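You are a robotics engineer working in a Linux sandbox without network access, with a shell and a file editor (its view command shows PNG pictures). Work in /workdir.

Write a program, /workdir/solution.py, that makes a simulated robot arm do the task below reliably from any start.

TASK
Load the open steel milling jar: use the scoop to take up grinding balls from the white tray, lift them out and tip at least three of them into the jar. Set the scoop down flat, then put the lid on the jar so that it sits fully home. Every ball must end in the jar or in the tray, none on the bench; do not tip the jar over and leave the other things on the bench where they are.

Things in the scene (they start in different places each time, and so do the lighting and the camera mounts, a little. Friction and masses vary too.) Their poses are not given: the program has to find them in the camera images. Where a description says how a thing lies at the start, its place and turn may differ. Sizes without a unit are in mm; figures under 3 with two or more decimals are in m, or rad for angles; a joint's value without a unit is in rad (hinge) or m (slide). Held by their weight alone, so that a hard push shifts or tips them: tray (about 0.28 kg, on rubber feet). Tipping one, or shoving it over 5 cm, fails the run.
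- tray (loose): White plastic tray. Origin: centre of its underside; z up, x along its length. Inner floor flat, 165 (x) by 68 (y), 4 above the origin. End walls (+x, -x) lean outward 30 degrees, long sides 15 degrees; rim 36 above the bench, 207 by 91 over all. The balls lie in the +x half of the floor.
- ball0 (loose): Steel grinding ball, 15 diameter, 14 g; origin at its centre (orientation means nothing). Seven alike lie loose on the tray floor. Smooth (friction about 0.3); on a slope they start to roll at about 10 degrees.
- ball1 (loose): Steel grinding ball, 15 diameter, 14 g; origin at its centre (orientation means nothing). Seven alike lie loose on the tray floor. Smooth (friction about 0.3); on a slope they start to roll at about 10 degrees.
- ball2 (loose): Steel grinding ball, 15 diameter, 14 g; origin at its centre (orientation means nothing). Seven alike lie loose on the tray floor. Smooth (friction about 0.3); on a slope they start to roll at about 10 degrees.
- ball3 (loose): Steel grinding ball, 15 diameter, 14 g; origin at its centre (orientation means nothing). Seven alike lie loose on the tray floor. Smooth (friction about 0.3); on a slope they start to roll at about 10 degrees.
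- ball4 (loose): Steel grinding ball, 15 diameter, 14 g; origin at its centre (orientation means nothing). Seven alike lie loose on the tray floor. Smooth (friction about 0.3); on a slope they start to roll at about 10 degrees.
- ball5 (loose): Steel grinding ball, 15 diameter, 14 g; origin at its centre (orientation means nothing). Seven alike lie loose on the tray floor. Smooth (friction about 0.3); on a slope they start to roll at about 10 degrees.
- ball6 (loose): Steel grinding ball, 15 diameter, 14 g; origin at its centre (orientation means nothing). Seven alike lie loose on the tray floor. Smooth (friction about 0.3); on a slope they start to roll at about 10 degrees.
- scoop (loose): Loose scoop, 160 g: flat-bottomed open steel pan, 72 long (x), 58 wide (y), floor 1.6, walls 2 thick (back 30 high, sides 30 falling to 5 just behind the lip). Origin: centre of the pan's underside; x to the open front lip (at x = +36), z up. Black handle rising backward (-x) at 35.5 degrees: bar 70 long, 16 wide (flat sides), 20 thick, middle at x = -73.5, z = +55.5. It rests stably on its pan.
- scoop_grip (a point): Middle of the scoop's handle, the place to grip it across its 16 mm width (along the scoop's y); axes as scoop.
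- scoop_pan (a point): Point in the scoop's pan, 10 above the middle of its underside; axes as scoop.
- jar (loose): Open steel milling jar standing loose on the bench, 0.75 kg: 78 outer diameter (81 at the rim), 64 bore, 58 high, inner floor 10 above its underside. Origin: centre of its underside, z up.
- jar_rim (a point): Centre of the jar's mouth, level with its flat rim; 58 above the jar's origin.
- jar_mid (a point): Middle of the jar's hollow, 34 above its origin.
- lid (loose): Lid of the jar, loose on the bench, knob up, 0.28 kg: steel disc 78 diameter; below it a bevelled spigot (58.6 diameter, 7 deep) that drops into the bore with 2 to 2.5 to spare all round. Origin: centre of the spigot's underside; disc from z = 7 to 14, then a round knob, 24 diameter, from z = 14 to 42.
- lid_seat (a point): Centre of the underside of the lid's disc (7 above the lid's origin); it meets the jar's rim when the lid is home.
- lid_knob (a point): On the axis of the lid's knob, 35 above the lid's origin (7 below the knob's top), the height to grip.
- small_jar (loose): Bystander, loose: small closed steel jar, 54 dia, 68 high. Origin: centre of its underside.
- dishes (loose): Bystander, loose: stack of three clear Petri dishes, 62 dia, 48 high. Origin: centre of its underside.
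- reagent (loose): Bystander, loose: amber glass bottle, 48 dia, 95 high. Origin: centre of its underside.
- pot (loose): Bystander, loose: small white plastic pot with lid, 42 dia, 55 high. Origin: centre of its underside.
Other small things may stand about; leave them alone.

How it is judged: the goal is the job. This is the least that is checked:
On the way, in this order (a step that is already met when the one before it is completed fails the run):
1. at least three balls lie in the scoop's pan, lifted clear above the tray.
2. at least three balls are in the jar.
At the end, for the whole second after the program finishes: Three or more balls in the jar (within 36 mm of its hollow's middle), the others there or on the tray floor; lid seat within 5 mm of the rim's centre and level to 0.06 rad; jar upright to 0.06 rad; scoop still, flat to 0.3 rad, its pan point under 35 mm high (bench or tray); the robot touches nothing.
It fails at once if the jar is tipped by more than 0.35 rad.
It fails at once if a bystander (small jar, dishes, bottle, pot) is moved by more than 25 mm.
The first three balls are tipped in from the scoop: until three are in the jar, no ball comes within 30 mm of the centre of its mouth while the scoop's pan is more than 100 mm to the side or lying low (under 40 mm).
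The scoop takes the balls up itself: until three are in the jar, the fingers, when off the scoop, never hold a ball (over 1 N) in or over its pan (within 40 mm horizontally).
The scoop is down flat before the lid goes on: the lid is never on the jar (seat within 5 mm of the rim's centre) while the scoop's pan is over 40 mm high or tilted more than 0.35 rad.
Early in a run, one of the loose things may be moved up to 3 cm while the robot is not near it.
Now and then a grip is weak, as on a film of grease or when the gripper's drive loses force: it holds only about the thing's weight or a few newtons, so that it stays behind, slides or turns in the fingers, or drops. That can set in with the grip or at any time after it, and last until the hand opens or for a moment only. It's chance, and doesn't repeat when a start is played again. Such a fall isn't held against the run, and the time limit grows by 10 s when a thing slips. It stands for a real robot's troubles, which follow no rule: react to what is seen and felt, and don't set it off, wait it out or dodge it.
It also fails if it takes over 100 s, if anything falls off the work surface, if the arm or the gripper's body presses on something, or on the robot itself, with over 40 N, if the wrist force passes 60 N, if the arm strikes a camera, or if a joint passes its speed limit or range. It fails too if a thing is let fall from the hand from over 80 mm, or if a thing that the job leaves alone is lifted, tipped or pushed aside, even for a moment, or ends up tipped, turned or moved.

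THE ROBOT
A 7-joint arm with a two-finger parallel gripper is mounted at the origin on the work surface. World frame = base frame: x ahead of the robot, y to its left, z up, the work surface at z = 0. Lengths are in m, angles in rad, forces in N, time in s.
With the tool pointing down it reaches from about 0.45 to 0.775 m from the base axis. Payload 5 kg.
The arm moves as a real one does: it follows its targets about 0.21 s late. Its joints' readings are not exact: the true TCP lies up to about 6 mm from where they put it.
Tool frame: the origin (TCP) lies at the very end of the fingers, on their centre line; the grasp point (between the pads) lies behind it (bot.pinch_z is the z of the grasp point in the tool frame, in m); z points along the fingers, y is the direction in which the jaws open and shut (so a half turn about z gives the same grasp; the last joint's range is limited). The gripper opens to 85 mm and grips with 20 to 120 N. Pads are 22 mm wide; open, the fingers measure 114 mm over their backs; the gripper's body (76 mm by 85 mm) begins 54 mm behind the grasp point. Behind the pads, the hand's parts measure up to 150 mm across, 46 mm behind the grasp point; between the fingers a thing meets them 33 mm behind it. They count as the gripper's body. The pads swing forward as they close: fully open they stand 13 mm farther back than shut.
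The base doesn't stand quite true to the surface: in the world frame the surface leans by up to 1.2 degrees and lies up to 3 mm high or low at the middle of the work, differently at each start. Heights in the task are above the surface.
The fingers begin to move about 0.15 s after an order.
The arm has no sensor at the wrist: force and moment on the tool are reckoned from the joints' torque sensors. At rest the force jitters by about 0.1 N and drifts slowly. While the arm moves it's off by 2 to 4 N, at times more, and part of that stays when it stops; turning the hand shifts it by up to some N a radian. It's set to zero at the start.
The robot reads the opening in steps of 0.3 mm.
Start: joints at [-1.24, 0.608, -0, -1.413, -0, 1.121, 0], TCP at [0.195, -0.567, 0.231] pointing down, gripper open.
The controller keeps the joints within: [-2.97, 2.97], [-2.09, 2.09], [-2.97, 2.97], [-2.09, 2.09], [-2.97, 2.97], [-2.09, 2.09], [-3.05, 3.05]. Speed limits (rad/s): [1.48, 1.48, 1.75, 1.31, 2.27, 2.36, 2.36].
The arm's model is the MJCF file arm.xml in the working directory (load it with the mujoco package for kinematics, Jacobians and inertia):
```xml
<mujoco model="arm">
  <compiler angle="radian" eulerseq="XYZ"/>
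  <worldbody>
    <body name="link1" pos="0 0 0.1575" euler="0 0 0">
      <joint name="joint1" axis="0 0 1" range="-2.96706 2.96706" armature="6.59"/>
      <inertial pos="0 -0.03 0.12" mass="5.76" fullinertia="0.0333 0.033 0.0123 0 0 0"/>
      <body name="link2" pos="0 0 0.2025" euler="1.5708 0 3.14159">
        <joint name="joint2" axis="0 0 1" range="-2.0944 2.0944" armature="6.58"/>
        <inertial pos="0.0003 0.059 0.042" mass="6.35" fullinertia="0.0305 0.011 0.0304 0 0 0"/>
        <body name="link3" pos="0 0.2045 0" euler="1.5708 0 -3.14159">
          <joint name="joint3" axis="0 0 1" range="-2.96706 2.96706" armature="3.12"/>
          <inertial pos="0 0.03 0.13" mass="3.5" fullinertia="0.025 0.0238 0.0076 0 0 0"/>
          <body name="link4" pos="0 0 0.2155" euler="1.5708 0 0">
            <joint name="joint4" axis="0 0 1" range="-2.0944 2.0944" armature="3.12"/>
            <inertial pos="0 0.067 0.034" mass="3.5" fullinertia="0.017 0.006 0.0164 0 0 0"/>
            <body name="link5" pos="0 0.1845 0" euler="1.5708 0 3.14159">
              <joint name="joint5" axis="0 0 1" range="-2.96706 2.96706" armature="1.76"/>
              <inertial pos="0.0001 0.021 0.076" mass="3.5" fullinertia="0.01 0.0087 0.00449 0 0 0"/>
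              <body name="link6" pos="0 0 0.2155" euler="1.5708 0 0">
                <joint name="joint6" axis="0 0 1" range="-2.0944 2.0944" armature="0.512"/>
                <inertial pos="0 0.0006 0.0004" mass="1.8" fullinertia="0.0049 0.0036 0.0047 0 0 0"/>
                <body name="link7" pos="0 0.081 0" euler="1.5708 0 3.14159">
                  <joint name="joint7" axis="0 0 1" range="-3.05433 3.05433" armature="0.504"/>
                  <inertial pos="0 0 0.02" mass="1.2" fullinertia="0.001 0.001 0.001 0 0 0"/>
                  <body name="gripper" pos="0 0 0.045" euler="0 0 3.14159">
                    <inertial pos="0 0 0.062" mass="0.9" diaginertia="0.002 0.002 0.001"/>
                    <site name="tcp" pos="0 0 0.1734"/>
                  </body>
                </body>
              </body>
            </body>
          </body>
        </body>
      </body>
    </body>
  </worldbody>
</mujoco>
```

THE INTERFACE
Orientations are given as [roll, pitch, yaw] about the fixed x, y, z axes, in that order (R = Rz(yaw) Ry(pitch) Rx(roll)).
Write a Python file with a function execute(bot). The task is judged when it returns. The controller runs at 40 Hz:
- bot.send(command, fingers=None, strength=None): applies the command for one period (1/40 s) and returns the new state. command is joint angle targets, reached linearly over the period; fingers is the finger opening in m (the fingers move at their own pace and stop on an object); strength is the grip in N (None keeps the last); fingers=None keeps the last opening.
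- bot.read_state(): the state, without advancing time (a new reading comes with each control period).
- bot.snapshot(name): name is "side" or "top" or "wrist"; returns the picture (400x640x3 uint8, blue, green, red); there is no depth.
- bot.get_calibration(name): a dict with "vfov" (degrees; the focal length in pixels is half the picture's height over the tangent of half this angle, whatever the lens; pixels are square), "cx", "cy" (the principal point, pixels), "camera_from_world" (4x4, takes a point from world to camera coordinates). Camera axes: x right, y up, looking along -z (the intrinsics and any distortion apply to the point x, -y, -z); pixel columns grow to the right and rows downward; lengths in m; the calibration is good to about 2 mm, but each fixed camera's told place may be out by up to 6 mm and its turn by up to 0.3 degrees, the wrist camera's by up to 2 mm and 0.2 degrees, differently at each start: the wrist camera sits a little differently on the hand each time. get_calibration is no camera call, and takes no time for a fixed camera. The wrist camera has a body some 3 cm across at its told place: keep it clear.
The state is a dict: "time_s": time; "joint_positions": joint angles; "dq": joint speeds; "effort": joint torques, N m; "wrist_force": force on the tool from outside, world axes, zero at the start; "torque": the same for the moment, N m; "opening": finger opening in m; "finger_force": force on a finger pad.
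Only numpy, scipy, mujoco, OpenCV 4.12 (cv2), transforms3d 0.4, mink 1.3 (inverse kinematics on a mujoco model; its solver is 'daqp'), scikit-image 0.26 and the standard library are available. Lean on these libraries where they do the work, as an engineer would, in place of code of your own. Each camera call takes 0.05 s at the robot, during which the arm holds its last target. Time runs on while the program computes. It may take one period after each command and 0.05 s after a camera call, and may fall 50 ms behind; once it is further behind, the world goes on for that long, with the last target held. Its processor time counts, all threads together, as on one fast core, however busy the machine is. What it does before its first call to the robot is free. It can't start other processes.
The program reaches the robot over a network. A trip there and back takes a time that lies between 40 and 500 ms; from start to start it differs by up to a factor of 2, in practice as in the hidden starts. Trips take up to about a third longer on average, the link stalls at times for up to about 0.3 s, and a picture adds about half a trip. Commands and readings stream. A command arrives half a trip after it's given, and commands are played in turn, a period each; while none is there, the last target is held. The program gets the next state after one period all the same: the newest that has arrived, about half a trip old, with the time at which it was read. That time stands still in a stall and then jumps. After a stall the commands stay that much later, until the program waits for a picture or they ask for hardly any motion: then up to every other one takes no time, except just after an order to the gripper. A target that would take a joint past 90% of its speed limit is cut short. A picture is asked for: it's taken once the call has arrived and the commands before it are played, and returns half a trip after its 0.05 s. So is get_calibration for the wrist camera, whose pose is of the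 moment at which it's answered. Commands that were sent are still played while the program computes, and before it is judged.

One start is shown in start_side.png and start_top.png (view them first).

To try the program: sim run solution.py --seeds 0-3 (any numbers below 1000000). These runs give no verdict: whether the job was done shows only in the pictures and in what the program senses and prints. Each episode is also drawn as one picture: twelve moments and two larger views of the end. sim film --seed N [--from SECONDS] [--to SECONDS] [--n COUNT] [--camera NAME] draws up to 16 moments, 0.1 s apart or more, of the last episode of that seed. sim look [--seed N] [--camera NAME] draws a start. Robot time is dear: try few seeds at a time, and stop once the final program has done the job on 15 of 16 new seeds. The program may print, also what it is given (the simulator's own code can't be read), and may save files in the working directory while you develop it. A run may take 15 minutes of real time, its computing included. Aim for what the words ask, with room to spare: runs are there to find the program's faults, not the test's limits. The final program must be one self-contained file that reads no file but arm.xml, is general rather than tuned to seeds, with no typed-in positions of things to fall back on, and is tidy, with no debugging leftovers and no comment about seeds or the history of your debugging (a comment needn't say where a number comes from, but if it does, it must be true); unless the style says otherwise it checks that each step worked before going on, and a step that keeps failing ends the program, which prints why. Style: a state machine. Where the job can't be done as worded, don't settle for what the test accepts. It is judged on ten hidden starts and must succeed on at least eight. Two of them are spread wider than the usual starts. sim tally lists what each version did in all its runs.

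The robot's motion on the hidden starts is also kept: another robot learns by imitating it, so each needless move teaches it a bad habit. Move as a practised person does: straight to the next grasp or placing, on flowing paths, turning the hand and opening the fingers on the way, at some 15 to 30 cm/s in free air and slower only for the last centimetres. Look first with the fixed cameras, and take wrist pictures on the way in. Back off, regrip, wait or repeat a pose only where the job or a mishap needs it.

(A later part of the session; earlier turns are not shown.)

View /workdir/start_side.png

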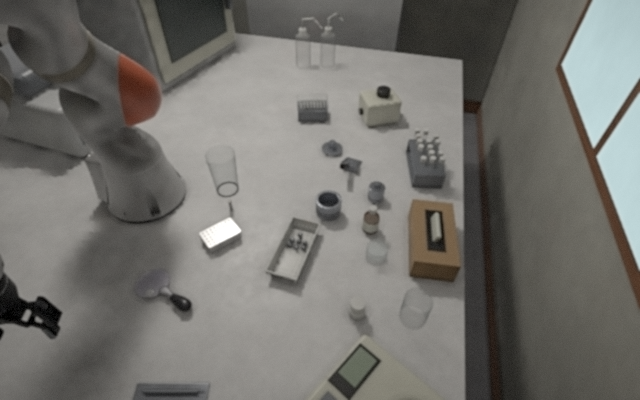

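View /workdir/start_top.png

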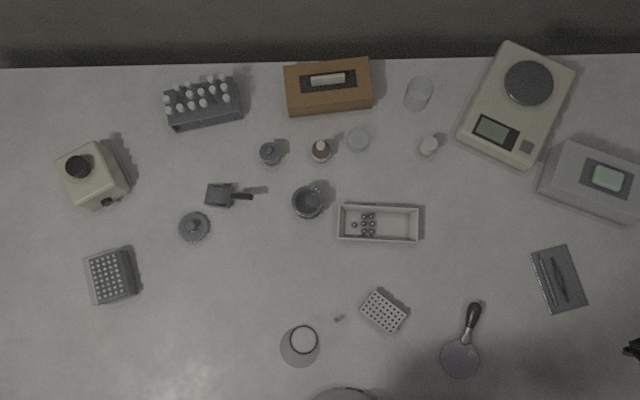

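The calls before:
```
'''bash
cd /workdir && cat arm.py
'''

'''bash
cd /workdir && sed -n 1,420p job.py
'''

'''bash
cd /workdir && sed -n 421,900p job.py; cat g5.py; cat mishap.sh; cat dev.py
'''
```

```text


# ---------------------------------------------------------------- the arm

PERIOD = 1 / 40
SPEED_LIMITS = np.array([1.48, 1.48, 1.75, 1.31, 2.27, 2.36, 2.36])
LEAD = 0.11        # s that targets run ahead, to offset part of the arm's lag
BLEND = 0.45       # s over which a path's corners, start and stop are rounded
TURN_RATE = 1.2    # rad/s
TOUCH = 3.0        # N
SHOULDER = np.array([0, 0, 0.36])
WRIST_HEIGHT = 0.281
FAST, CARRY, NEAR, FINE, FEEL = 0.28, 0.2, 0.1, 0.05, 0.007    # m/s


class Arm:
    """Moves the hand and takes pictures. The hand's frame is at the grasp point, with z up the
    fingers and x toward the wrist camera; the jaws close along y."""

    def __init__(self, bot):
        self.bot = bot
        model = mujoco.MjModel.from_xml_path("arm.xml")
        self.commanded, self.measured = mink.Configuration(model), mink.Configuration(model)
        self.tool_task = mink.FrameTask("tcp", "site", 1.0, 0.5, lm_damping=1e-3)
        self.elbow_task = mink.PostureTask(model, [0, 0, 0.02, 0, 0, 0, 0])
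        self.elbow_task.set_target(np.zeros(7))
        self.limits = [mink.ConfigurationLimit(model, min_distance_from_limits=0.03)]
        self.hand_in_tcp = pose((0, 0, bot.pinch_z), roll=np.pi)
        self.lens = bot.get_calibration("wrist")
        self.state = bot.read_state()
        self.commanded.update(self.state["joint_positions"])
        self.last_sent = self.commanded.q
        self.camera_from_hand = self.lens["camera_from_world"] @ self.hand
        self.fingers, self.strength = self.state["opening"], None

    def hand_at(self, configuration):
        return configuration.get_transform_frame_to_world("tcp", "site").as_matrix() @ self.hand_in_tcp

    @property
    def hand(self):
        self.measured.update(self.state["joint_positions"])
        return self.hand_at(self.measured)

    @property
    def target(self):
        return self.hand_at(self.commanded)

    @staticmethod
    def in_reach(hand):
        return 0.42 < np.linalg.norm(apply(hand, WRIST_HEIGHT * UP) - SHOULDER) < 0.805

    def send(self, q):
        """Send joint targets, over several periods if one would be too fast."""
        start = self.last_sent
        n = max(1, int(np.ceil(np.max(np.abs(q - start) / (0.8 * SPEED_LIMITS * PERIOD)))))
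        for i in range(1, n + 1):
            self.state = self.bot.send(start + (q - start) * i / n, self.fingers, self.strength)
        self.last_sent = q

    def hold(self, seconds=PERIOD):
        for _ in range(round(seconds / PERIOD)):
            self.send(self.commanded.q)

    def step(self, hand):
        before = self.commanded.q
        self.tool_task.set_target(mink.SE3.from_matrix(hand @ inv(self.hand_in_tcp)))
        for _ in range(2):
            self.commanded.integrate_inplace(mink.solve_ik(
                self.commanded, [self.tool_task, self.elbow_task], 1.0, "daqp", 1e-6, limits=self.limits), 1.0)
        q = self.commanded.q
        self.send(q + (q - before) * LEAD / PERIOD)

    @staticmethod
    def around_base(start, end):
        """Points from start to end: a straight line, bowed outward if it would pass too near the base."""
        share = np.linspace(0, 1, 13)[1:, None]
        points = start + share * (end - start)
        radii = np.hypot(points[:, 0], points[:, 1])
        least = min(0.47, np.hypot(*start[:2]), radii[-1])
        bow = 4 * share[:, 0] * (1 - share[:, 0])
        points[:, :2] *= (1 + bow * max(0, least - radii.min()) / radii)[:, None]
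        return points

    def move(self, legs, frame=np.eye(4), until=None, blend=BLEND):
        """Take a frame fixed to the hand through (pose, speed) legs without stopping between them.
        until(leg) is asked each period; returns True if it ended the move."""
        def coordinates(T):
            roll, pitch, yaw = Rotation.from_matrix(T[:3, :3]).as_euler("xyz")
            bearing = np.arctan2(T[1, 3], T[0, 3])
            return np.r_[T[:3, 3], bearing + wrap(yaw - bearing), pitch, roll]

        knots, times, ends = [coordinates(self.target @ frame)], [0.0], []
        for T, speed in legs:
            for knot in self.around_base(knots[-1], coordinates(T)):
                change = knot - knots[-1]
                times.append(times[-1] + max(np.linalg.norm(change[:3]) / speed,
                                             np.linalg.norm(change[3:]) / min(TURN_RATE, 12 * speed), 1e-3))
                knots.append(knot)
            ends.append(times[-1])
        clock = np.arange(-blend / 2 + 2 * PERIOD, times[-1] + blend / 2, PERIOD)
        window = signal.windows.hann(round(blend / PERIOD) + 1)
        path = np.array([np.interp(clock, times, column) for column in np.transpose(knots)]).T
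        path = ndimage.convolve1d(path, window / window.sum(), axis=0, mode="nearest")
        for t, point in zip(clock, path):
            self.step(pose(point[:3], *point[3:]) @ inv(frame))
            if until and until(np.searchsorted(ends[:-1], t)):
                return True
        self.hold()
        return False

    def lower(self, legs, frame, watch=None):
        """A move whose last leg is a slow descent that stops on contact; watch() is called until then.
        Returns whether it touched."""
        forces = []

        def touched(leg):
            if leg < len(legs) - 1:
                return watch and watch()
            for _ in range(20):
                if len(forces) < 3 or self.state["time_s"] > forces[-3][0]:
                    break
                self.hold()    # the link has stalled: don't press on unseeing
            forces.append((self.state["time_s"], self.state["wrist_force"][2]))
            recent = [force for _, force in forces[-14:]]
            return len(recent) > 6 and np.mean(recent[-2:]) - np.median(recent[:-4]) > TOUCH

        if not self.move(legs, frame, touched):
            self.hold(0.15)
            if not touched(len(legs)):
                return False
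        self.commanded.update(self.state["joint_positions"])
        self.hold()
        return True

    def set_fingers(self, opening, strength=None):
        self.fingers, self.strength = opening, strength

    def wait_for_fingers(self):
        """Wait until the fingers have reached their opening or stopped on something."""
        openings = []
        for _ in range(100):
            self.hold()
            openings.append(self.state["opening"])
            if abs(openings[-1] - self.fingers) < 2 * MM:
                break
            if self.state["finger_force"] > 0.3 and len(openings) > 4 and np.ptp(openings[-4:]) < 0.4 * MM:
                break
        return openings[-1]

    def look(self):
        """A wrist picture, with the fingers masked out."""
        self.hold(0.1)
        image = self.bot.snapshot("wrist")
        self.state = self.bot.read_state()
        hand = self.hand
        view = View(image, self.lens, self.camera_from_hand @ inv(hand))
        gap = self.state["opening"] / MM / 2
        for side in (1, -1):
            finger = [(x, side * (gap + y), z) for x in (-12, 12) for y, z in ((0, -20), (9, -20), (0, 20), (16, 0))]
            linkage = [(x, side * y, z) for x in (-20, 20) for y, z in ((gap, 15), (gap + 24, 15), (0, 55), (78, 55))]
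            for part in (finger, linkage):
                view.hide(apply(hand, np.array(part) * MM))
        return view

    def overview(self):
        """A picture from the top camera, with the arm masked out."""
        view = View(self.bot.snapshot("top"), self.bot.get_calibration("top"))
        self.state = self.bot.read_state()
        hand = self.hand
        joints = [*self.measured.data.xpos[1:], hand[:3, 3]]
        girth = ring(105, 0, n=12)[:, :3]
        for a, b in zip(joints, joints[1:]):
            view.hide(np.vstack([a + girth, b + girth]))
        return view
```

```text


# ---------------------------------------------------------------- the job

LIP = pose((36 * MM, 0, 0))                                # in the scoop's frame
PAN_HULL = np.array([(x, y, z) for y in (-29, 29) for x, z in ((36, 0), (36, 5), (-37, 31), (-37, 0))]) * MM
HANDLE_HULL = np.array([on_handle(a, y, b) for a in (-40, 35) for y in (-8, 8) for b in (-10, 10)]) * MM
TRAY_HULL = np.vstack([rectangle(207, 91, 36), rectangle(170, 72, 0)])[:, :3]
JAR_HULL = np.vstack([ring(41, 0), ring(41, 58)])[:, :3]
DISC_HULL = np.vstack([ring(39, 7), ring(39, 14)])[:, :3]
PAN_LOAD = rectangle(56, 42, 9)[:, :3]                     # where the centres of balls lie in the pan
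JAR_LOAD = ring(26, 17.5)[:, :3]
LID_GRIP = pose((0, 0, 41 * MM))                           # keeps the fingertips off the disc
JAWS = rectangle(36, 130, 0)                               # footprint of the part-open fingers and their links
TRAY_FLOOR, TRAY_END, JAR_RIM, LID_HOME = 4, 82.5, 58, 51  # mm
CLEAR = 0.125                                              # height at which a carried thing clears everything
HAND_CLEAR = 0.135                                         # the same for the empty hand
CARRY_PITCH = -17                                          # degrees: keeps the balls at the back of the pan
OPEN = 44 * MM
SCOOP_STRENGTH, LIGHT_STRENGTH = 50, 20                    # N
NEEDED = 3
GOOD_FIT = 0.5
REACH = 0.38, 0.82                                         # distances from the base at which to look for things


class Failed(Exception):
    """The job cannot go on."""


class Dropped(Exception):
    """The fingers have closed on nothing."""


class Stirred(Exception):
    """The force on the pads has changed: the carried thing may have moved in the fingers."""


class Slipping(Exception):
    """The scoop has turned or slid too far in the fingers, or they have lost their force on it."""


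def scoop_grip(lean):
    """The hand's pose in the scoop's frame, high enough that the handle's end stays off the palm."""
    return pose(SCOOP_GRIP, pitch=-lean) @ pose((0, 0, 5 * MM))


def resting(T, pitch):
    """The scoop pitched about its lip or heel, with that edge at the height of T."""
    pitched = pose(pitch=pitch)
    return upright(T) @ raised(pitched, -apply(pitched, PAN_HULL)[:, 2].min())


class Job:
    """A state machine: each state is a method that does one step, checks it and returns the next state."""

    def __init__(self, bot):
        self.arm = Arm(bot)
        self.tray = self.jar = self.scoop = self.lid = None    # poses in the world
        self.scoop_rest = None      # where the scoop lay at first: a free place to put it back
        self.scoop_down = True      # it lies flat, out of the way
        self.grip = None            # the hand's pose on the scoop, as it was gripped
        self.held = None            # the carried thing's pose in the hand
        self.pad_force = None       # as it was when the carried thing was lifted or last seen
        self.grip_height = 0.0
        self.if_dropped = self.if_stirred = None               # states that see to the carried thing
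        self.bench_points = {}      # origins of things seen close up
        self.clutter = None         # points covered by the things to leave alone
        self.overviews = []         # top pictures from before any ball was moved
        self.load = self.in_jar = self.strokes = 0
        self.may_have_spilt = False
        self.strays = []            # places where balls seem to lie on the bench

    def run(self):
        visits = Counter()
        state = self.survey
        while state:
            visits[state] += 1
            if visits[state] > (14 if state == self.return_ball else 5):
                raise Failed(f"{state.__name__} keeps failing")
            self.say(state.__name__.replace("_", " "))
            try:
                state = state()
            except Stirred:
                self.say("  something moved in the fingers")
                state = self.if_stirred
            except Slipping:
                self.say("  the scoop is slipping")
                self.may_have_spilt |= self.load > 0
                state = self.lay_scoop_down
            except Dropped:
                self.say("  it has slipped out of the fingers")
                self.may_have_spilt |= self.load > 0
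                state = self.if_dropped
        self.say(f"done: {self.in_jar} balls in the jar, lid home")

    def next_step(self):
        """What to do next, with the hand empty."""
        if self.may_have_spilt:
            return self.take_stock
        if self.strays:
            return self.return_ball
        if self.in_jar < NEEDED or not self.scoop_down:
            return self.pick_scoop
        return self.pick_lid

    def say(self, text):
        print(f"{self.arm.state['time_s']:5.1f} s  {text}")

    # ------------------------------------------------------------ knowing the scene

    def bench_height(self, place):
        """Height of the bench, from a nearly level plane through the things seen close up."""
        def terms(p):
            return np.array([4 * MM, (p[0] - 0.55) * 0.7 * DEG, p[1] * 0.7 * DEG])

        points = np.reshape(list(self.bench_points.values()), (-1, 3))
        rows = np.reshape([terms(p) for p in points], (-1, 3)) / (1.5 * MM)
        return terms(place) @ np.linalg.solve(rows.T @ rows + np.eye(3), rows.T @ points[:, 2] / (1.5 * MM))

    def on_bench(self, T):
        return pose((*T[:2, 3], self.bench_height(T[:3, 3])), heading(T))

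    def detect(self, view, shape, yaws, taken):
        """The best match for a thing anywhere in reach, away from the places already taken."""
        places, scores, turns = view.search(shape, np.array([0.56, 0, 0]), (0.27, 0.52), yaws, 3 * MM)
        radii = np.hypot(places[..., 0], places[..., 1])
        scores[(radii < REACH[0]) | (radii > REACH[1])] = -1
        for T in taken:
            scores[np.linalg.norm(places - T[:3, 3], axis=2) < 60 * MM] = -1
        matches = []
        for _ in range(3):
            best = np.unravel_index(scores.argmax(), scores.shape)
            T, quality = view.fit(shape, pose(places[best], turns[best]), spread(4 * MM, 0, 0, 3 * DEG), (2, 1.5))
            merit = scores[best] + 0.5 * quality + (abs(self.ball_end(view, T)) if shape is TRAY else 0)
            matches.append((merit, T, quality))
            scores[np.linalg.norm(places - places[best], axis=2) < 25 * MM] = -1
        print([round(float(m[0]), 2) for m in matches])  #DBG
        return max(matches, key=lambda match: match[0])[1:]

    @staticmethod
    def ball_end(view, tray):
        """How much more speckled the +x half of the tray's floor is than the other."""
        half = np.mgrid[10:70:2, -24:25:2, 10:11].transpose(1, 2, 3, 0)[:, :, 0] * MM
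        ahead, behind = (np.diff(view.sample(view.tone, view.project(apply(tray, half * (side, 1, 1)))), axis=0).std()
                         for side in (1, -1))
        return np.clip(3 * (ahead - behind), -0.3, 0.3)

    def hulls(self):
        return [apply(self.tray, TRAY_HULL), apply(self.jar, JAR_HULL), apply(self.lid, DISC_HULL),
                apply(self.scoop, PAN_HULL), apply(self.scoop, HANDLE_HULL)]

    def hide_things(self, view, margin):
        for hull in self.hulls():
            view.hide(hull, margin)
        return view

    def find_strays(self, view):
        spots = view.on_plane(self.hide_things(view, 3).new_spots(self.overviews), BALL_RADIUS)
        self.strays = [spot for spot in spots if self.arm.in_reach(pose(spot + 0.1 * UP))]

    def freest_yaw(self, place, preferred, footprint, obstacles, hand_in_place):
        """The yaw near the preferred one at which a footprint keeps clear of clutter and obstacles, and its cost."""
        tree = cKDTree(np.vstack([self.clutter] + [points[:, :2] for points in obstacles]))

        def cost(yaw):
            T = pose(place, yaw)
            gap = tree.query(apply(T, footprint[:, :3])[:, :2])[0].min()
            awkward = not self.arm.in_reach(T @ hand_in_place) or abs(wrap(yaw - np.arctan2(place[1], place[0]))) > 2.7
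            return abs(yaw - preferred) + max(0, 15 * MM - gap) / (5 * MM) + 10 * awkward

        return min(((yaw, cost(yaw)) for yaw in preferred + np.arange(-90, 91, 10) * DEG), key=lambda pair: pair[1])

    def aimed(self, T, frame, point, row):
        """Shift a frame's pose along its heading until the wrist camera has a point in a given row."""
        eye = T @ inv(frame) @ inv(self.arm.camera_from_hand)
        ray = eye[:3, :3] @ (0, (self.arm.lens["cy"] - row) / focal_length(self.arm.lens), -1)
        miss = point - eye[:3, 3] - ray * (point[2] - eye[2, 3]) / ray[2]
        ahead = upright(T)[:3, 0]
        return pose(ahead * (ahead @ miss)) @ T

    # ------------------------------------------------------------ moving and holding

    def reach_to(self, hand):
        """Take the empty hand to a pose above the things, first drawing it out from among them."""
        start = self.arm.target
        climb = HAND_CLEAR - start[2, 3]
        legs = [(start @ pose(climb * UP), CARRY)] if climb > 15 * MM else []
        self.arm.set_fingers(OPEN)
        self.arm.move(legs + [(hand, FAST)], blend=0.6)

    def look_down_on(self, place, height):
        """A wrist picture from straight above a place."""
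        hand = pose((*place[:2], height), heading(self.arm.target))
        self.reach_to(self.aimed(hand, np.eye(4), place, 130))
        return self.arm.look()

    def close_on(self, held, strength, if_dropped, if_stirred=None):
        self.held, self.if_dropped, self.if_stirred = held, if_dropped, if_stirred
        self.pad_force, self.grip_height = None, self.arm.target[2, 3]
        self.arm.set_fingers(0, strength)
        self.arm.hold()

    def release(self):
        self.held = None
        self.arm.set_fingers(OPEN)
        self.arm.wait_for_fingers()

    def check_present(self, leg=None):
        if self.arm.state["opening"] < 8 * MM:
            raise Dropped

    def check_hold(self, leg=None):
        self.check_present()
        if self.arm.strength == SCOOP_STRENGTH and self.arm.state["finger_force"] < 0.4 * SCOOP_STRENGTH:
            raise Slipping

    def check_steady(self, leg=None):
        """In free air the force on the pads stays as it is, unless the thing moves between them."""
        self.check_hold()
        force = self.arm.state["finger_force"]
        if self.pad_force is None:
            if self.arm.hand[2, 3] > self.grip_height + 8 * MM:
                self.pad_force = force
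        elif abs(force - self.pad_force) > 0.25:
            raise Stirred

    def look_at_held(self):
        view = self.arm.look()
        self.check_present()
        self.pad_force = self.arm.state["finger_force"]
        return view

    def carry(self, legs, frame=np.eye(4), blend=BLEND):
        self.arm.move(legs, self.held @ frame, self.check_hold, blend)

    @staticmethod
    def climb(start, end):
        """Legs that lift a thing from among its neighbours and bend toward the end, up to carrying height."""
        offset = (end - start)[:3, 3] * (1, 1, 0)
        ahead = pose(offset * min(0.5, 0.02 / np.linalg.norm(offset)))
        steps = ((0.07, start), (CLEAR, ahead @ start))
        return [(raised(T, z - start[2, 3]), CARRY) for z, T in steps if z > start[2, 3] + 15 * MM]

    def measure_scoop(self, view):
        """Update the scoop's pose in the hand, allowing for any turn or slide. Returns the fit's quality."""
        hand = self.arm.hand
        turns = np.r_[0:12:0.7, 12:80:1.5, -0.7:-12:-0.7] * DEG
        slides = np.array([(x, 0, z) for x in (0, -2, 2, -5, 5) for z in (0, 3, -3, -7, -12, -17, -22)]) * MM
        poses = hand @ np.vstack([shifted_poses(pose(pitch=turn) @ self.held, slides) for turn in turns])
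        change = np.abs(turns)[:, None] / (5 * DEG) + np.linalg.norm(slides, axis=1) / (5 * MM)
        scoop = view.best_of(SCOOP, poses, 0.06 * np.minimum(change, 1).ravel())
        scoop, quality = view.fit(SCOOP, scoop, spread(1.5 * MM, 0.7 * MM, 0.3 * DEG, DEG), (3, 2))
        self.held = inv(hand) @ scoop
        print(f"    held q={quality:.2f}", *fmt(self.grip @ self.held @ LIP))  #DBG
        return quality

    def look_with_scoop(self, tipped=False):
        """Take a wrist picture, check the scoop in the hand and count its load."""
        view = self.look_at_held()
        self.check_hold()
        quality = self.measure_scoop(view)
        # Scraping the tray needs a sound grip; pouring and putting down can make do with a shifted one.
        most_turn, most_slide = (18 * DEG, 22 * MM) if self.load or self.in_jar >= NEEDED else (9 * DEG, 10 * MM)
        slip = self.grip @ self.held
        if quality < 0.3 or tilt_of(slip) > most_turn or np.linalg.norm(apply(slip, SCOOP_GRIP) - SCOOP_GRIP) > most_slide:
            raise Slipping
        scoop = self.arm.hand @ self.held
        load = len(view.balls(apply(scoop, PAN_LOAD)))
        self.may_have_spilt |= load < self.load and not tipped
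        self.load = load
        print("    load", self.load)  #DBG
        view.hide(apply(scoop, PAN_HULL), 2)
        view.hide(apply(scoop, HANDLE_HULL))
        return view

    # ------------------------------------------------------------ the steps of the job

    def survey(self):
        view = self.arm.overview()
        found = []
        for name, shape, yaws in (("tray", TRAY, np.arange(0, 180, 3)), ("jar", JAR, np.zeros(1)),
                                  ("scoop", SCOOP, np.arange(0, 360, 5)), ("lid", LID, np.zeros(1))):
            T, quality = self.detect(view, shape, yaws * DEG, found)
            print("   ", name, f"{quality:.2f}", *fmt(T))  #DBG
            if quality < 0.35:
                self.say(f"  cannot make out the {name}")
                return self.survey
            found.append(T)
        self.tray, self.jar, self.scoop, self.lid = found
        if self.ball_end(view, self.tray) < 0:
            self.tray = self.tray @ pose(yaw=np.pi)

        self.overviews = [deepcopy(view)]
        tint, black = view.contrast
        occupied = ndimage.binary_opening((tint > 0.9) | (black > 0.7), np.ones((3, 3)))
        occupied &= self.hide_things(view, 5).clear > 0
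        self.clutter = view.on_plane(np.argwhere(occupied[::2, ::2])[:, ::-1] * 2, 0.05)[:, :2]
        return self.pick_scoop

    def scoop_grasp(self, scoop):
        """The hand's pose on the handle. Leaning back lets the camera see past the lip, but takes more reach."""
        stroke = [at(self.tray, -6, 0, 4), at(self.tray, 76, 30, CARRY_PITCH), at(self.tray, 25, 125)]
        for lean in np.array([15, 10, 5, 0]) * DEG:
            if all(self.arm.in_reach(lip @ inv(LIP) @ scoop_grip(lean)) for lip in stroke):
                break
        grasp = scoop @ scoop_grip(min(lean, 25 * DEG + pitch_of(scoop)))
        return raised(grasp, max(0, self.bench_height(grasp[:3, 3]) + 28 * MM - grasp[2, 3]))

    def pick_scoop(self):
        """Go to the scoop and see it close up."""
        self.reach_to(self.scoop_grasp(self.scoop) @ pose(85 * MM * UP))
        scoop, quality = self.arm.look().locate(SCOOP, self.scoop, 45 * MM, 20 * DEG,
                                                tilt=(0.3 if self.scoop_down else 4) * DEG)
        print(f"    scoop q={quality:.2f}", *fmt(scoop))  #DBG
        if quality < 0.45:
            return self.find_scoop
        self.scoop = scoop
        return self.grip_scoop

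    def grip_scoop(self):
        scoop = self.scoop
        grasp = self.scoop_grasp(scoop)
        self.grip = inv(scoop) @ grasp
        self.arm.move([(grasp @ pose(35 * MM * UP), 0.15), (grasp, 0.07)])
        self.close_on(inv(self.grip), SCOOP_STRENGTH, self.find_scoop, self.check_scoop)
        if self.scoop_rest is None:
            self.scoop_rest, self.bench_points["scoop"] = scoop, scoop[:3, 3]
            # While the fingers close, see whether the tray is still where it was.
            self.overviews.append(self.arm.overview())
            tray, quality = self.overviews[-1].locate(TRAY, self.tray, 40 * MM, 10 * DEG, height=MM)
            print(f"    tray top q={quality:.2f}", *fmt(tray))  #DBG
            if quality > GOOD_FIT and apart(tray, self.tray) > 8 * MM:
                self.tray = self.on_bench(tray)
        self.arm.wait_for_fingers()
        self.scoop_down, self.load = False, 0

        if pitch_of(scoop) < -25 * DEG:    # it lay on its back: it has to be put flat and gripped afresh
            self.carry([(raised(scoop, 0.07), CARRY)])
            return self.lay_scoop_down
        if not self.strokes:
            return self.enter_tray
        self.carry([(at(upright(scoop), 0, 75, CARRY_PITCH), CARRY)])    # there may be balls in the pan
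        return self.check_scoop

    def check_scoop(self):
        self.look_with_scoop()
        return self.use_scoop()

    def use_scoop(self):
        """What to do next, with the scoop in the hand."""
        if self.load and self.load + self.in_jar >= NEEDED:
            return self.pour
        return self.park_scoop if self.in_jar >= NEEDED or self.may_have_spilt else self.enter_tray

    def enter_tray(self):
        """Look at the tray past the scoop, then lower the lip onto its floor behind the balls."""
        tray = self.on_bench(self.tray)
        for aside, leeway in ((-12, 22 * MM), (-70, 50 * MM)):
            over = self.aimed(at(tray, 0, CLEAR / MM, CARRY_PITCH if self.load else 0, aside),
                              self.held @ LIP, at(tray, 103, 36)[:3, 3], 32)
            self.arm.move(self.climb(self.arm.target @ self.held @ LIP, over) + [(over, FAST)], self.held @ LIP,
                          self.check_hold if self.strokes else self.check_steady, 0.7)
            seen, quality = self.look_with_scoop().locate(TRAY, tray, 40 * MM, 8 * DEG)
            print(f"    tray q={quality:.2f}", *fmt(seen))  #DBG
            if quality > GOOD_FIT and apart(seen, tray) < leeway:
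                break
        else:
            raise Failed("cannot make out the tray from the wrist")
        self.tray = tray = upright(seen)
        self.bench_points["tray"] = tray[:3, 3]

        # Once the balls have been stirred they may lie anywhere, so go in steeply, farther back.
        x, pitch = (-45, 35) if self.strokes else (-6, 5)
        self.arm.lower([(at(tray, x + 4, 48, pitch), CARRY), (at(tray, x, TRAY_FLOOR + 6, pitch), NEAR),
                        (at(tray, x, TRAY_FLOOR - 7, pitch), FEEL)], self.held @ LIP,
                       self.check_hold if self.load else self.check_steady)
        print("    touch", *fmt(inv(tray) @ self.arm.target @ self.held @ LIP))  #DBG
        self.load = 0
        return self.scoop_balls

    def scoop_balls(self):
        """Run the lip along the floor into the end wall, then tip the pan back and lift.

        The lip leaves the wall early, so that it doesn't run balls up the corners and over the rim."""
        tray = self.tray
        lip = inv(tray) @ self.arm.target @ self.held @ LIP
        slope = (self.bench_height(apply(tray, (0.1, 0, 0))) - self.bench_height(tray[:3, 3])) / 0.1

        def on_floor(x, pitch, rise=0):
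            return at(tray, x, min(lip[2, 3] / MM, TRAY_FLOOR + 3) + slope * (x - lip[0, 3] / MM) + rise, pitch)

        legs = [(on_floor(0, 16), 0.08), (on_floor(35, 5), 0.08)] if self.strokes else []
        self.strokes += 1
        self.carry(legs + [(on_floor(55, 4), NEAR), (on_floor(TRAY_END, 4), 0.045),
                           (on_floor(TRAY_END + 10 * np.tan(30 * DEG), -6, 10), 0.04),
                           (on_floor(TRAY_END - 6, CARRY_PITCH, 28), 0.045),
                           (on_floor(TRAY_END - 6, CARRY_PITCH, 55), 0.08),
                           (on_floor(TRAY_END - 6, CARRY_PITCH, 115), 0.16)], LIP)
        self.look_with_scoop()
        self.say(f"  {self.load} balls in the pan")
        return self.use_scoop()

    def pour(self):
        jar = self.on_bench(self.jar)
        pan = rectangle(70, 60, 0)[:, :3] - (65 * MM, 0, 0)
        yaw, _ = self.freest_yaw(jar[:3, 3], heading(self.arm.target), pan, [],
                                 at(np.eye(4), -45, 130, CARRY_PITCH) @ inv(self.held @ LIP))
        for _ in range(3):
            jar = upright(jar, yaw)
            over = self.aimed(at(jar, 0, JAR_RIM + 72, CARRY_PITCH), self.held @ LIP, at(jar, 40, JAR_RIM)[:3, 3], 26)
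            self.carry(self.climb(self.arm.target @ self.held @ LIP, over) + [(over, CARRY)], LIP, 0.7)
            seen, quality = self.look_with_scoop().locate(JAR, jar, 45 * MM, height=3 * MM)
            print(f"    jar q={quality:.2f}", *fmt(seen), *fmt(jar))  #DBG
            if quality > 0.7 or (quality > GOOD_FIT and apart(seen, jar) < 15 * MM):
                break
            jar = self.on_bench(seen)
        else:
            raise Failed("cannot make out the jar from the wrist")
        self.jar = jar = upright(seen, yaw)
        self.bench_points["jar"] = jar[:3, 3]
```

```text

        poured = self.load
        self.arm.move([(at(jar, -15, JAR_RIM + 22, -2), NEAR), (at(jar, -12, JAR_RIM + 7, 8), FINE),
                       (at(jar, -12, JAR_RIM + 7, 20), 0.02), (at(jar, -14, JAR_RIM + 7, 30), 0.03)],
                      self.held @ LIP, lambda leg: self.check_steady() if leg == 0 else self.check_hold())
        view = self.look_with_scoop(tipped=True)
        if self.load:    # a ball has stuck: tip further
            self.carry([(at(jar, -14, JAR_RIM + 7, 42), 0.04)], LIP)
            view = self.look_with_scoop(tipped=True)
        self.in_jar += poured - self.load
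        seen = len(view.balls(apply(jar, JAR_LOAD), 0.55))
        self.say(f"  {poured - self.load} tipped in, {seen} to be seen past the lip")
        self.may_have_spilt |= seen == 0
        return self.park_scoop

    def park_scoop(self):
        rest = self.scoop_rest @ LIP
        lip = self.arm.target @ self.held @ LIP
        away = pose((*(lip[:2, 3] + 0.1 * (rest - lip)[:2, 3]), CLEAR - 0.01), heading(lip), pitch_of(lip) / 2)
        touched = self.arm.lower([(away, CARRY), (raised(rest, 0.1), FAST), (raised(rest, 0.035), CARRY),
                                  (raised(rest, 5 * MM), 0.07), (raised(rest, -3 * MM), 0.012)],
                                 self.held @ LIP, self.check_steady)
        self.scoop = self.arm.target @ self.held
        print("    touch", touched, *fmt(inv(self.scoop_rest) @ self.scoop))  #DBG
        self.arm.set_fingers(OPEN)
        self.arm.hold()
        self.find_strays(self.arm.overview())
        self.release()
        if not touched or abs(self.scoop[2, 3] - self.scoop_rest[2, 3]) > 3 * MM:
            return self.check_scoop_down
        self.scoop_down, self.load = True, 0    # it met the bench just where a flat scoop should
        return self.next_step()

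    def check_scoop_down(self):
        scoop, quality = self.arm.look().locate(SCOOP, self.scoop_rest, 20 * MM, 6 * DEG)
        print(f"    down q={quality:.2f}", *fmt(inv(self.scoop_rest) @ scoop), self.strays)  #DBG
        if quality < 0.45:
            return self.find_scoop
        self.scoop, self.scoop_down, self.load = self.on_bench(scoop), True, 0
        return self.next_step()

    def lid_grasp(self, lid):
        """The hand's pose on the knob, turned so that the fingers keep clear of the lid's neighbours."""
        obstacles = [apply(self.scoop, line(on_handle(-10, 0, 0), on_handle(35, 0, 0))[:, :3])]
        if apart(lid, self.jar) > 60 * MM:
            obstacles.append(apply(self.jar, ring(35, 0)[:, :3]))
        yaw, _ = self.freest_yaw(lid[:3, 3], heading(self.arm.target), JAWS, obstacles, LID_GRIP)
        return lid @ pose(yaw=yaw - heading(lid)) @ LID_GRIP

    def pick_lid(self):
        """Go to the lid and see it from nearly straight above, where its height hardly matters to its place."""
        on_bench = self.lid[2, 3] < self.bench_height(self.lid[:3, 3]) + 10 * MM
        expected = self.on_bench(self.lid) if on_bench else self.lid
        over = raised(upright(self.lid_grasp(expected)), 0.095)
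        self.reach_to(self.aimed(over, np.eye(4), at(expected, 0, 14)[:3, 3], 145))
        lid, quality = self.arm.look().locate(LID, expected, 45 * MM, 0, *((2 * MM, 0.3 * DEG) if on_bench else (3 * MM, 4 * DEG)))
        print(f"    lid q={quality:.2f}", *fmt(lid), *fmt(expected))  #DBG
        if quality < 0.45:
            return self.find_lid
        self.lid = lid
        return self.grip_lid

    def grip_lid(self):
        grasp = self.lid_grasp(self.lid)
        self.arm.move([(grasp @ pose(62 * MM * UP), CARRY), (grasp @ pose(20 * MM * UP), 0.15), (grasp, 0.06)])
        self.close_on(inv(LID_GRIP), LIGHT_STRENGTH, self.find_lid, self.seat_lid)
        self.arm.wait_for_fingers()
        return self.seat_lid

    def seat_lid(self):
        """Carry the lid over the jar, measure both in one picture, and lower the spigot into the bore."""
        start = self.arm.target @ self.held
        jar = upright(self.on_bench(self.jar), heading(start))
        lift = [(raised(upright(start), 0.105 - start[2, 3]), CARRY)] if start[2, 3] < 0.1 else []
        self.carry(lift + [(raised(jar, CLEAR), FAST)], blend=0.6)
        view = self.look_at_held()
        hand = self.arm.hand
        slides = np.outer(np.r_[0:-19:-1, 1:8] * MM, UP)
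        lid = view.best_of(LID, hand @ shifted_poses(self.held, slides), np.minimum(0.05, 10 * np.abs(slides[:, 2])))
        lid, quality = view.fit(LID, lid, spread(0.5 * MM, 3 * MM, 0.3 * DEG, 0) * (1, 3, 1, 1, 1, 1), (4, 3, 2))
        self.held = pose((inv(hand) @ lid)[:3, 3])
        print(f"    lid held q={quality:.2f}", *fmt(inv(hand) @ lid))  #DBG
        view.hide(apply(lid, DISC_HULL), 2)
        seen, quality = view.fit(JAR, jar, spread(2 * MM, 0.3 * MM, 0.2 * DEG, 0), (6, 4, 2))
        print(f"    jar q={quality:.2f}", *fmt(seen), *fmt(jar))  #DBG
        if quality < GOOD_FIT:
            seen, quality = view.locate(JAR, jar, 35 * MM, height=MM)
            if quality > GOOD_FIT and apart(seen, jar) > 6 * MM:
                self.say("  the jar has been moved")
                self.jar = seen
                return self.seat_lid
        self.jar = jar = upright(seen if quality > GOOD_FIT else jar)

        self.arm.lower([(at(jar, 0, LID_HOME + 30), 0.15), (at(jar, 0, LID_HOME + 10), FINE),
                        (at(jar, 0, LID_HOME + 2.5), FEEL)], self.held, self.check_steady)
        print("    touch", *fmt(inv(jar) @ self.arm.target @ self.held))  #DBG
        self.release()
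        return self.check_lid

    def check_lid(self):
        """A lid whose spigot has caught on the rim lies off centre and tilted."""
        home = at(self.jar, 0, LID_HOME)
        view = self.look_down_on(at(home, 0, 14)[:3, 3], home[2, 3] + 0.115)
        self.lid, quality = view.locate(LID, home, 20 * MM, height=2 * MM, tilt=4 * DEG)
        print(f"    lid q={quality:.2f}", *fmt(inv(self.jar) @ self.lid))  #DBG
        if quality < 0.45:
            return self.find_lid
        if apart(self.lid, home) < 5 * MM and tilt_of(self.lid) < 3.5 * DEG:
            return None
        self.say("  the lid is not home")
        self.lid = raised(self.lid, 4 * MM)
        return self.pick_lid

    # ------------------------------------------------------------ putting mishaps right

    def lay_scoop_down(self):
        """Put a scoop that hangs askew back in its place, lip first, to grip it afresh."""
        self.measure_scoop(self.look_at_held())
        scoop = self.arm.hand @ self.held
        if abs(pitch_of(scoop)) < 20 * DEG and scoop[2, 3] < self.bench_height(scoop[:3, 3]) + 25 * MM:
            self.scoop = upright(scoop)    # it is as good as down already
            self.release()
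            return self.find_scoop

        rest = self.scoop_rest @ LIP
        hand_pitch = np.clip(-pitch_of(self.held), -30 * DEG, 30 * DEG)

        def hand_at(droop, height):
            place = raised(rest, height) @ pose(pitch=droop) @ inv(self.held @ LIP)
            return pose(place[:3, 3], heading(rest), hand_pitch)

        droop = pitch_of(self.held) + hand_pitch
        start, over = self.arm.target, hand_at(droop, 0.02)
        legs = [(over, CARRY)]
        if apart(start, over) > 0.12:
            high = hand_at(droop, 0.105)
            legs = [(raised(start, max(0.001, high[2, 3] - start[2, 3])), CARRY), (high, CARRY)] + legs
        self.arm.move(legs, until=self.check_present)
        self.measure_scoop(self.look_at_held())
        droop = pitch_of(self.held) + hand_pitch
        self.arm.move([(hand_at(droop, 0.012), NEAR)]
                      + [(hand_at(share * droop, 0), FINE if share == 1 else NEAR) for share in np.linspace(1, 0, 6)])
        self.release()
        self.scoop = self.scoop_rest
        return self.check_scoop_down

    def recover(self, shape, last_seen, guesses, turn):
        """Look for a thing that has left the hand: from above where it was lost, else over the whole bench.

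        guesses(place) lists ways it may lie, the likeliest first, each with how far its height and tilt may be out."""
        lost = self.on_bench(last_seen if self.held is None else self.arm.hand @ self.held)
        height, reach = (HAND_CLEAR, 0.06) if apart(lost, last_seen) < 30 * MM else (0.19, 0.12)
        self.held = None
        for attempt in range(2):
            if attempt:
                yaws = np.arange(0, 2 * turn + 1e-6, 5 * DEG)
                lost = self.on_bench(self.detect(self.overview_unhindered(), shape, yaws, [self.jar])[0])
            view = self.look_down_on(lost[:3, 3], height)
            matches = [view.locate(shape, guess, reach, turn, *leeway) for guess, *leeway in guesses(lost)]
            for m in matches: print(f"    match q={m[1]:.2f}", *fmt(m[0]))  #DBG
            found, quality = matches[np.argmax([match[1] - 0.1 * (i > 0) for i, match in enumerate(matches)])]
            if quality > GOOD_FIT:
                return found
        return None

    def find_scoop(self):
        def guesses(place):
            return [(resting(place, pitch * DEG), 6 * MM, (4 if pitch else 1) * DEG) for pitch in (0, -43, -15, 15)]

        scoop = self.recover(SCOOP, self.scoop, guesses, np.pi)
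        if scoop is None:
            raise Failed("the scoop is lost, or lies so that its handle cannot be gripped")
        self.scoop, self.load = scoop, 0
        self.scoop_down = tilt_of(scoop) < 6 * DEG and abs(scoop[2, 3] - self.bench_height(scoop[:3, 3])) < 9 * MM
        step = self.next_step()
        near = apart(self.arm.target, self.scoop_grasp(scoop)) < 45 * MM
        return self.grip_scoop if step == self.pick_scoop and near and self.arm.target[2, 3] < 0.16 else step

    def find_lid(self):
        def guesses(place):
            on_jar = [(at(self.jar, 0, LID_HOME + 4), 3 * MM, 5 * DEG)] if apart(place, self.jar) < 0.12 else []
            return [(place, 2 * MM, 0.3 * DEG), (raised(place, 15 * MM), 8 * MM, 8 * DEG)] + on_jar

        self.lid = self.recover(LID, self.lid, guesses, 0)
        if self.lid is None:
            raise Failed("the lid is lost, or lies so that its knob cannot be gripped")
        if apart(self.lid, self.jar) < 10 * MM:
            return self.check_lid
        return self.grip_lid if apart(self.arm.target, self.lid) < 0.09 and self.arm.target[2, 3] < 0.16 else self.pick_lid

    def overview_unhindered(self):
        """Swing the arm out of the top camera's way and take a picture."""
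        hand = self.arm.target
        bearing = np.copysign(1.05, hand[1, 3])
        self.reach_to(pose((0.55 * np.cos(bearing), 0.55 * np.sin(bearing), 0.24), heading(hand)))
        self.arm.hold(0.1)
        return self.arm.overview()

    def take_stock(self):
        """After a spill: count the balls in the jar and find those on the bench."""
        view = self.look_down_on(at(self.jar, 0, JAR_RIM)[:3, 3], 0.15)
        jar, quality = view.locate(JAR, self.on_bench(self.jar), 45 * MM)
        if quality > GOOD_FIT:
            self.jar = jar
        seen = len(view.balls(apply(self.jar, JAR_LOAD), 0.6))
        self.in_jar = max(seen, self.in_jar) if seen else 0
        self.find_strays(self.overview_unhindered())
        self.may_have_spilt = False
        self.say(f"  {self.in_jar} balls in the jar, {len(self.strays)} places to clear on the bench")
        return self.next_step()

    def return_ball(self):
        """Pick one ball off the bench and put it back in the tray."""
        spot = min(self.strays, key=lambda place: np.linalg.norm(place - self.arm.target[:3, 3]))
        level = self.bench_height(spot) + BALL_RADIUS
        view = self.hide_things(self.look_down_on(np.r_[spot[:2], level], HAND_CLEAR), 1)
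        pixels = view.balls(ring(45, 0)[:, :3] + (*spot[:2], level), 0.55)
        balls = [ball for ball in view.on_plane(np.reshape(pixels, (-1, 2)), level)
                 if np.linalg.norm(self.clutter - ball[:2], axis=1).min() > 5 * MM]
        self.strays = [place for place in self.strays if np.linalg.norm((place - spot)[:2]) > 25 * MM] + balls
        print("    balls", np.round(balls, 3).tolist())  #DBG
        if not balls:
            return self.next_step()

        def approach(index):
            others = [ball + ring(4, 0, n=6)[:, :3] for ball in balls[:index] + balls[index + 1:]]
            fingers = np.vstack([rectangle(16, 10, 0)[:, :3] + (0, side * 22 * MM, 0) for side in (1, -1)])
            return self.freest_yaw(balls[index], heading(self.arm.target), fingers, self.hulls() + others, pose())

        index = min(range(len(balls)), key=lambda i: approach(i)[1])
        ball = pose(balls[index], approach(index)[0])
        held = pose((0, 0, -14.5 * MM))    # at the fingertips, which stay just off the bench
        self.arm.set_fingers(30 * MM)
        self.arm.lower([(raised(ball, 0.06), FAST), (raised(ball, 0.02), 0.15), (raised(ball, 4 * MM), FINE),
                        (ball, FEEL)], held)
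        self.close_on(held, LIGHT_STRENGTH, self.take_stock)
        if self.arm.wait_for_fingers() < 8 * MM:
            return self.return_ball
        self.strays = [place for place in self.strays if place is not balls[index]]
        count = len(self.strays)
        drop = at(self.tray, 20 + 15 * (count % 3), TRAY_FLOOR + 20)
        self.carry([(raised(ball, 0.105), FAST), (raised(drop, 0.09), FAST), (raised(drop, 0.03), FAST), (drop, 0.15)])
        self.arm.set_fingers(24 * MM)
        self.arm.wait_for_fingers()
        return self.next_step()


def fmt(T): return np.round(T[:3,3]*1e3,1).tolist(),np.round(Rotation.from_matrix(T[:3,:3]).as_euler('xyz')/DEG,1).tolist()  #DBG


def execute(bot):
    try:
        Job(bot).run()
    except Failed as reason:
        print(f"Stopped: {reason}.")
from show import *
d=load(12);c=d['cal']['top'][0]
A,A2,B=(View(d['pics'][i][1],c) for i in(0,2,8))
def sp(v):
    t=v.tone
    hi=cv2.morphologyEx(t,cv2.MORPH_TOPHAT,cv2.getStructuringElement(cv2.MORPH_ELLIPSE,(5,5)))
    return hi
def dark(v):
    t=cv2.morphologyEx(v.tone,cv2.MORPH_OPEN,np.ones((3,3)))
    return cv2.morphologyEx(t,cv2.MORPH_BLACKHAT,cv2.getStructuringElement(cv2.MORPH_ELLIPSE,(11,11)))
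ang=np.arange(12)*np.pi/6;spk=np.c_[np.cos(ang),np.sin(ang)]
def ringy(v):
    P=np.stack(np.meshgrid(np.arange(640),np.arange(400)),-1).reshape(400,640,1,2)
    f=lambda r:np.stack([v.sample(v.tone,P[:,:,0]+r*s) for s in spk],-1)
    rim=f(2.3);out=f(5.5)
    return np.sort(out-rim,-1)[...,:9].mean(-1), cv2.dilate(v.tone,np.ones((3,3)))-rim.mean(-1)
a,b=ringy(B);f=lambda x,k:cv2.resize(cv2.cvtColor(np.clip(x*k*255,0,255).astype('u1'),8)[120:340,170:500],None,fx=2.8,fy=2.8,interpolation=0)
cv2.imwrite('m.png',sheet([cv2.resize(cv2.convertScaleAbs(B.image[120:340,170:500],alpha=1.5),None,fx=2.8,fy=2.8,interpolation=2),f(B.speckle(),8),f(a,4),f(np.minimum(a,b),4)],2))
for x,y in((193,218),(291,209),(307,273),(445,250)):
    s=np.s_[y-3:y+4,x-3:x+4];print(B.speckle()[s].max(),A.speckle()[s].max(),a[s].max(),np.minimum(a,b)[s].max(),np.minimum(*ringy(A))[s].max())
# usage: mishap.sh name seed config
sed "1s/.*/CONFIG=$3/" dev.py > dev_$1.py; sim run dev_$1.py --seeds $2 > out_$1.txt 2>&1
CONFIG=None
import pickle, os, time, traceback, numpy as np
class Rec:
    def __init__(s,bot): s.b=bot; s.log=[]; s.pics=[]; s.cal={}; s.pinch_z=bot.pinch_z; s.notes=[]
    def send(s,q,f=None,st=None):
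        r=s.b.send(q,f,st); s.log.append((np.array(q),f,r)); return r
    def read_state(s): return s.b.read_state()
    def snapshot(s,n):
        im=s.b.snapshot(n); s.pics.append((n,im,s.b.read_state(),len(s.log))); return im
    def get_calibration(s,n):
        c=s.b.get_calibration(n); s.cal.setdefault(n,(c,s.b.read_state())); return c
def execute(bot):
    import sys,types
    mod=types.ModuleType('sol');sys.modules['sol']=mod;ns=mod.__dict__
    exec(compile(open('build.py').read(),'build.py','exec'),ns)
    r=Rec(bot)
    fit=ns['View'].fit
    def myfit(v,shape,start,*a,**k):
        T,q=fit(v,shape,start,*a,**k)
        name=[n for n in('SCOOP','TRAY','JAR','LID') if ns[n] is shape]
        idx=[i for i,p in enumerate(r.pics) if p[1] is v.image][0]
        r.notes.append((idx,name[0] if name else '',start,T,q,v.from_world,np.packbits(v.clear)))
        return T,q
    ns['View'].fit=myfit
    if CONFIG:
        say=ns['Job'].say;send=r.send;st=dict(n=None,done=False)
        def mysay(j,t):
            say(j,t)
            if t==CONFIG[0] and st['n'] is None: st['n']=len(r.log)+int(CONFIG[1]*40)
        def mysend(q,f=None,s=None):
            if st['n'] is not None and 0<=len(r.log)-st['n']<CONFIG[3]:
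                if len(r.log)==st['n']: print('   ### forced drop')
                f=CONFIG[2]
            return send(q,f,s)
        ns['Job'].say=mysay;r.send=mysend
    try: ns['execute'](r)
    except Exception: traceback.print_exc(file=sys.stdout)
    n=len([f for f in os.listdir('data') if f.startswith('r')])
    while True:
        try: f=open(f'data/r{n}.pkl','xb');break
        except FileExistsError: n+=1
    pickle.dump(dict(log=r.log,pics=r.pics,cal=r.cal,notes=r.notes),f);f.close();print('saved',n)
```

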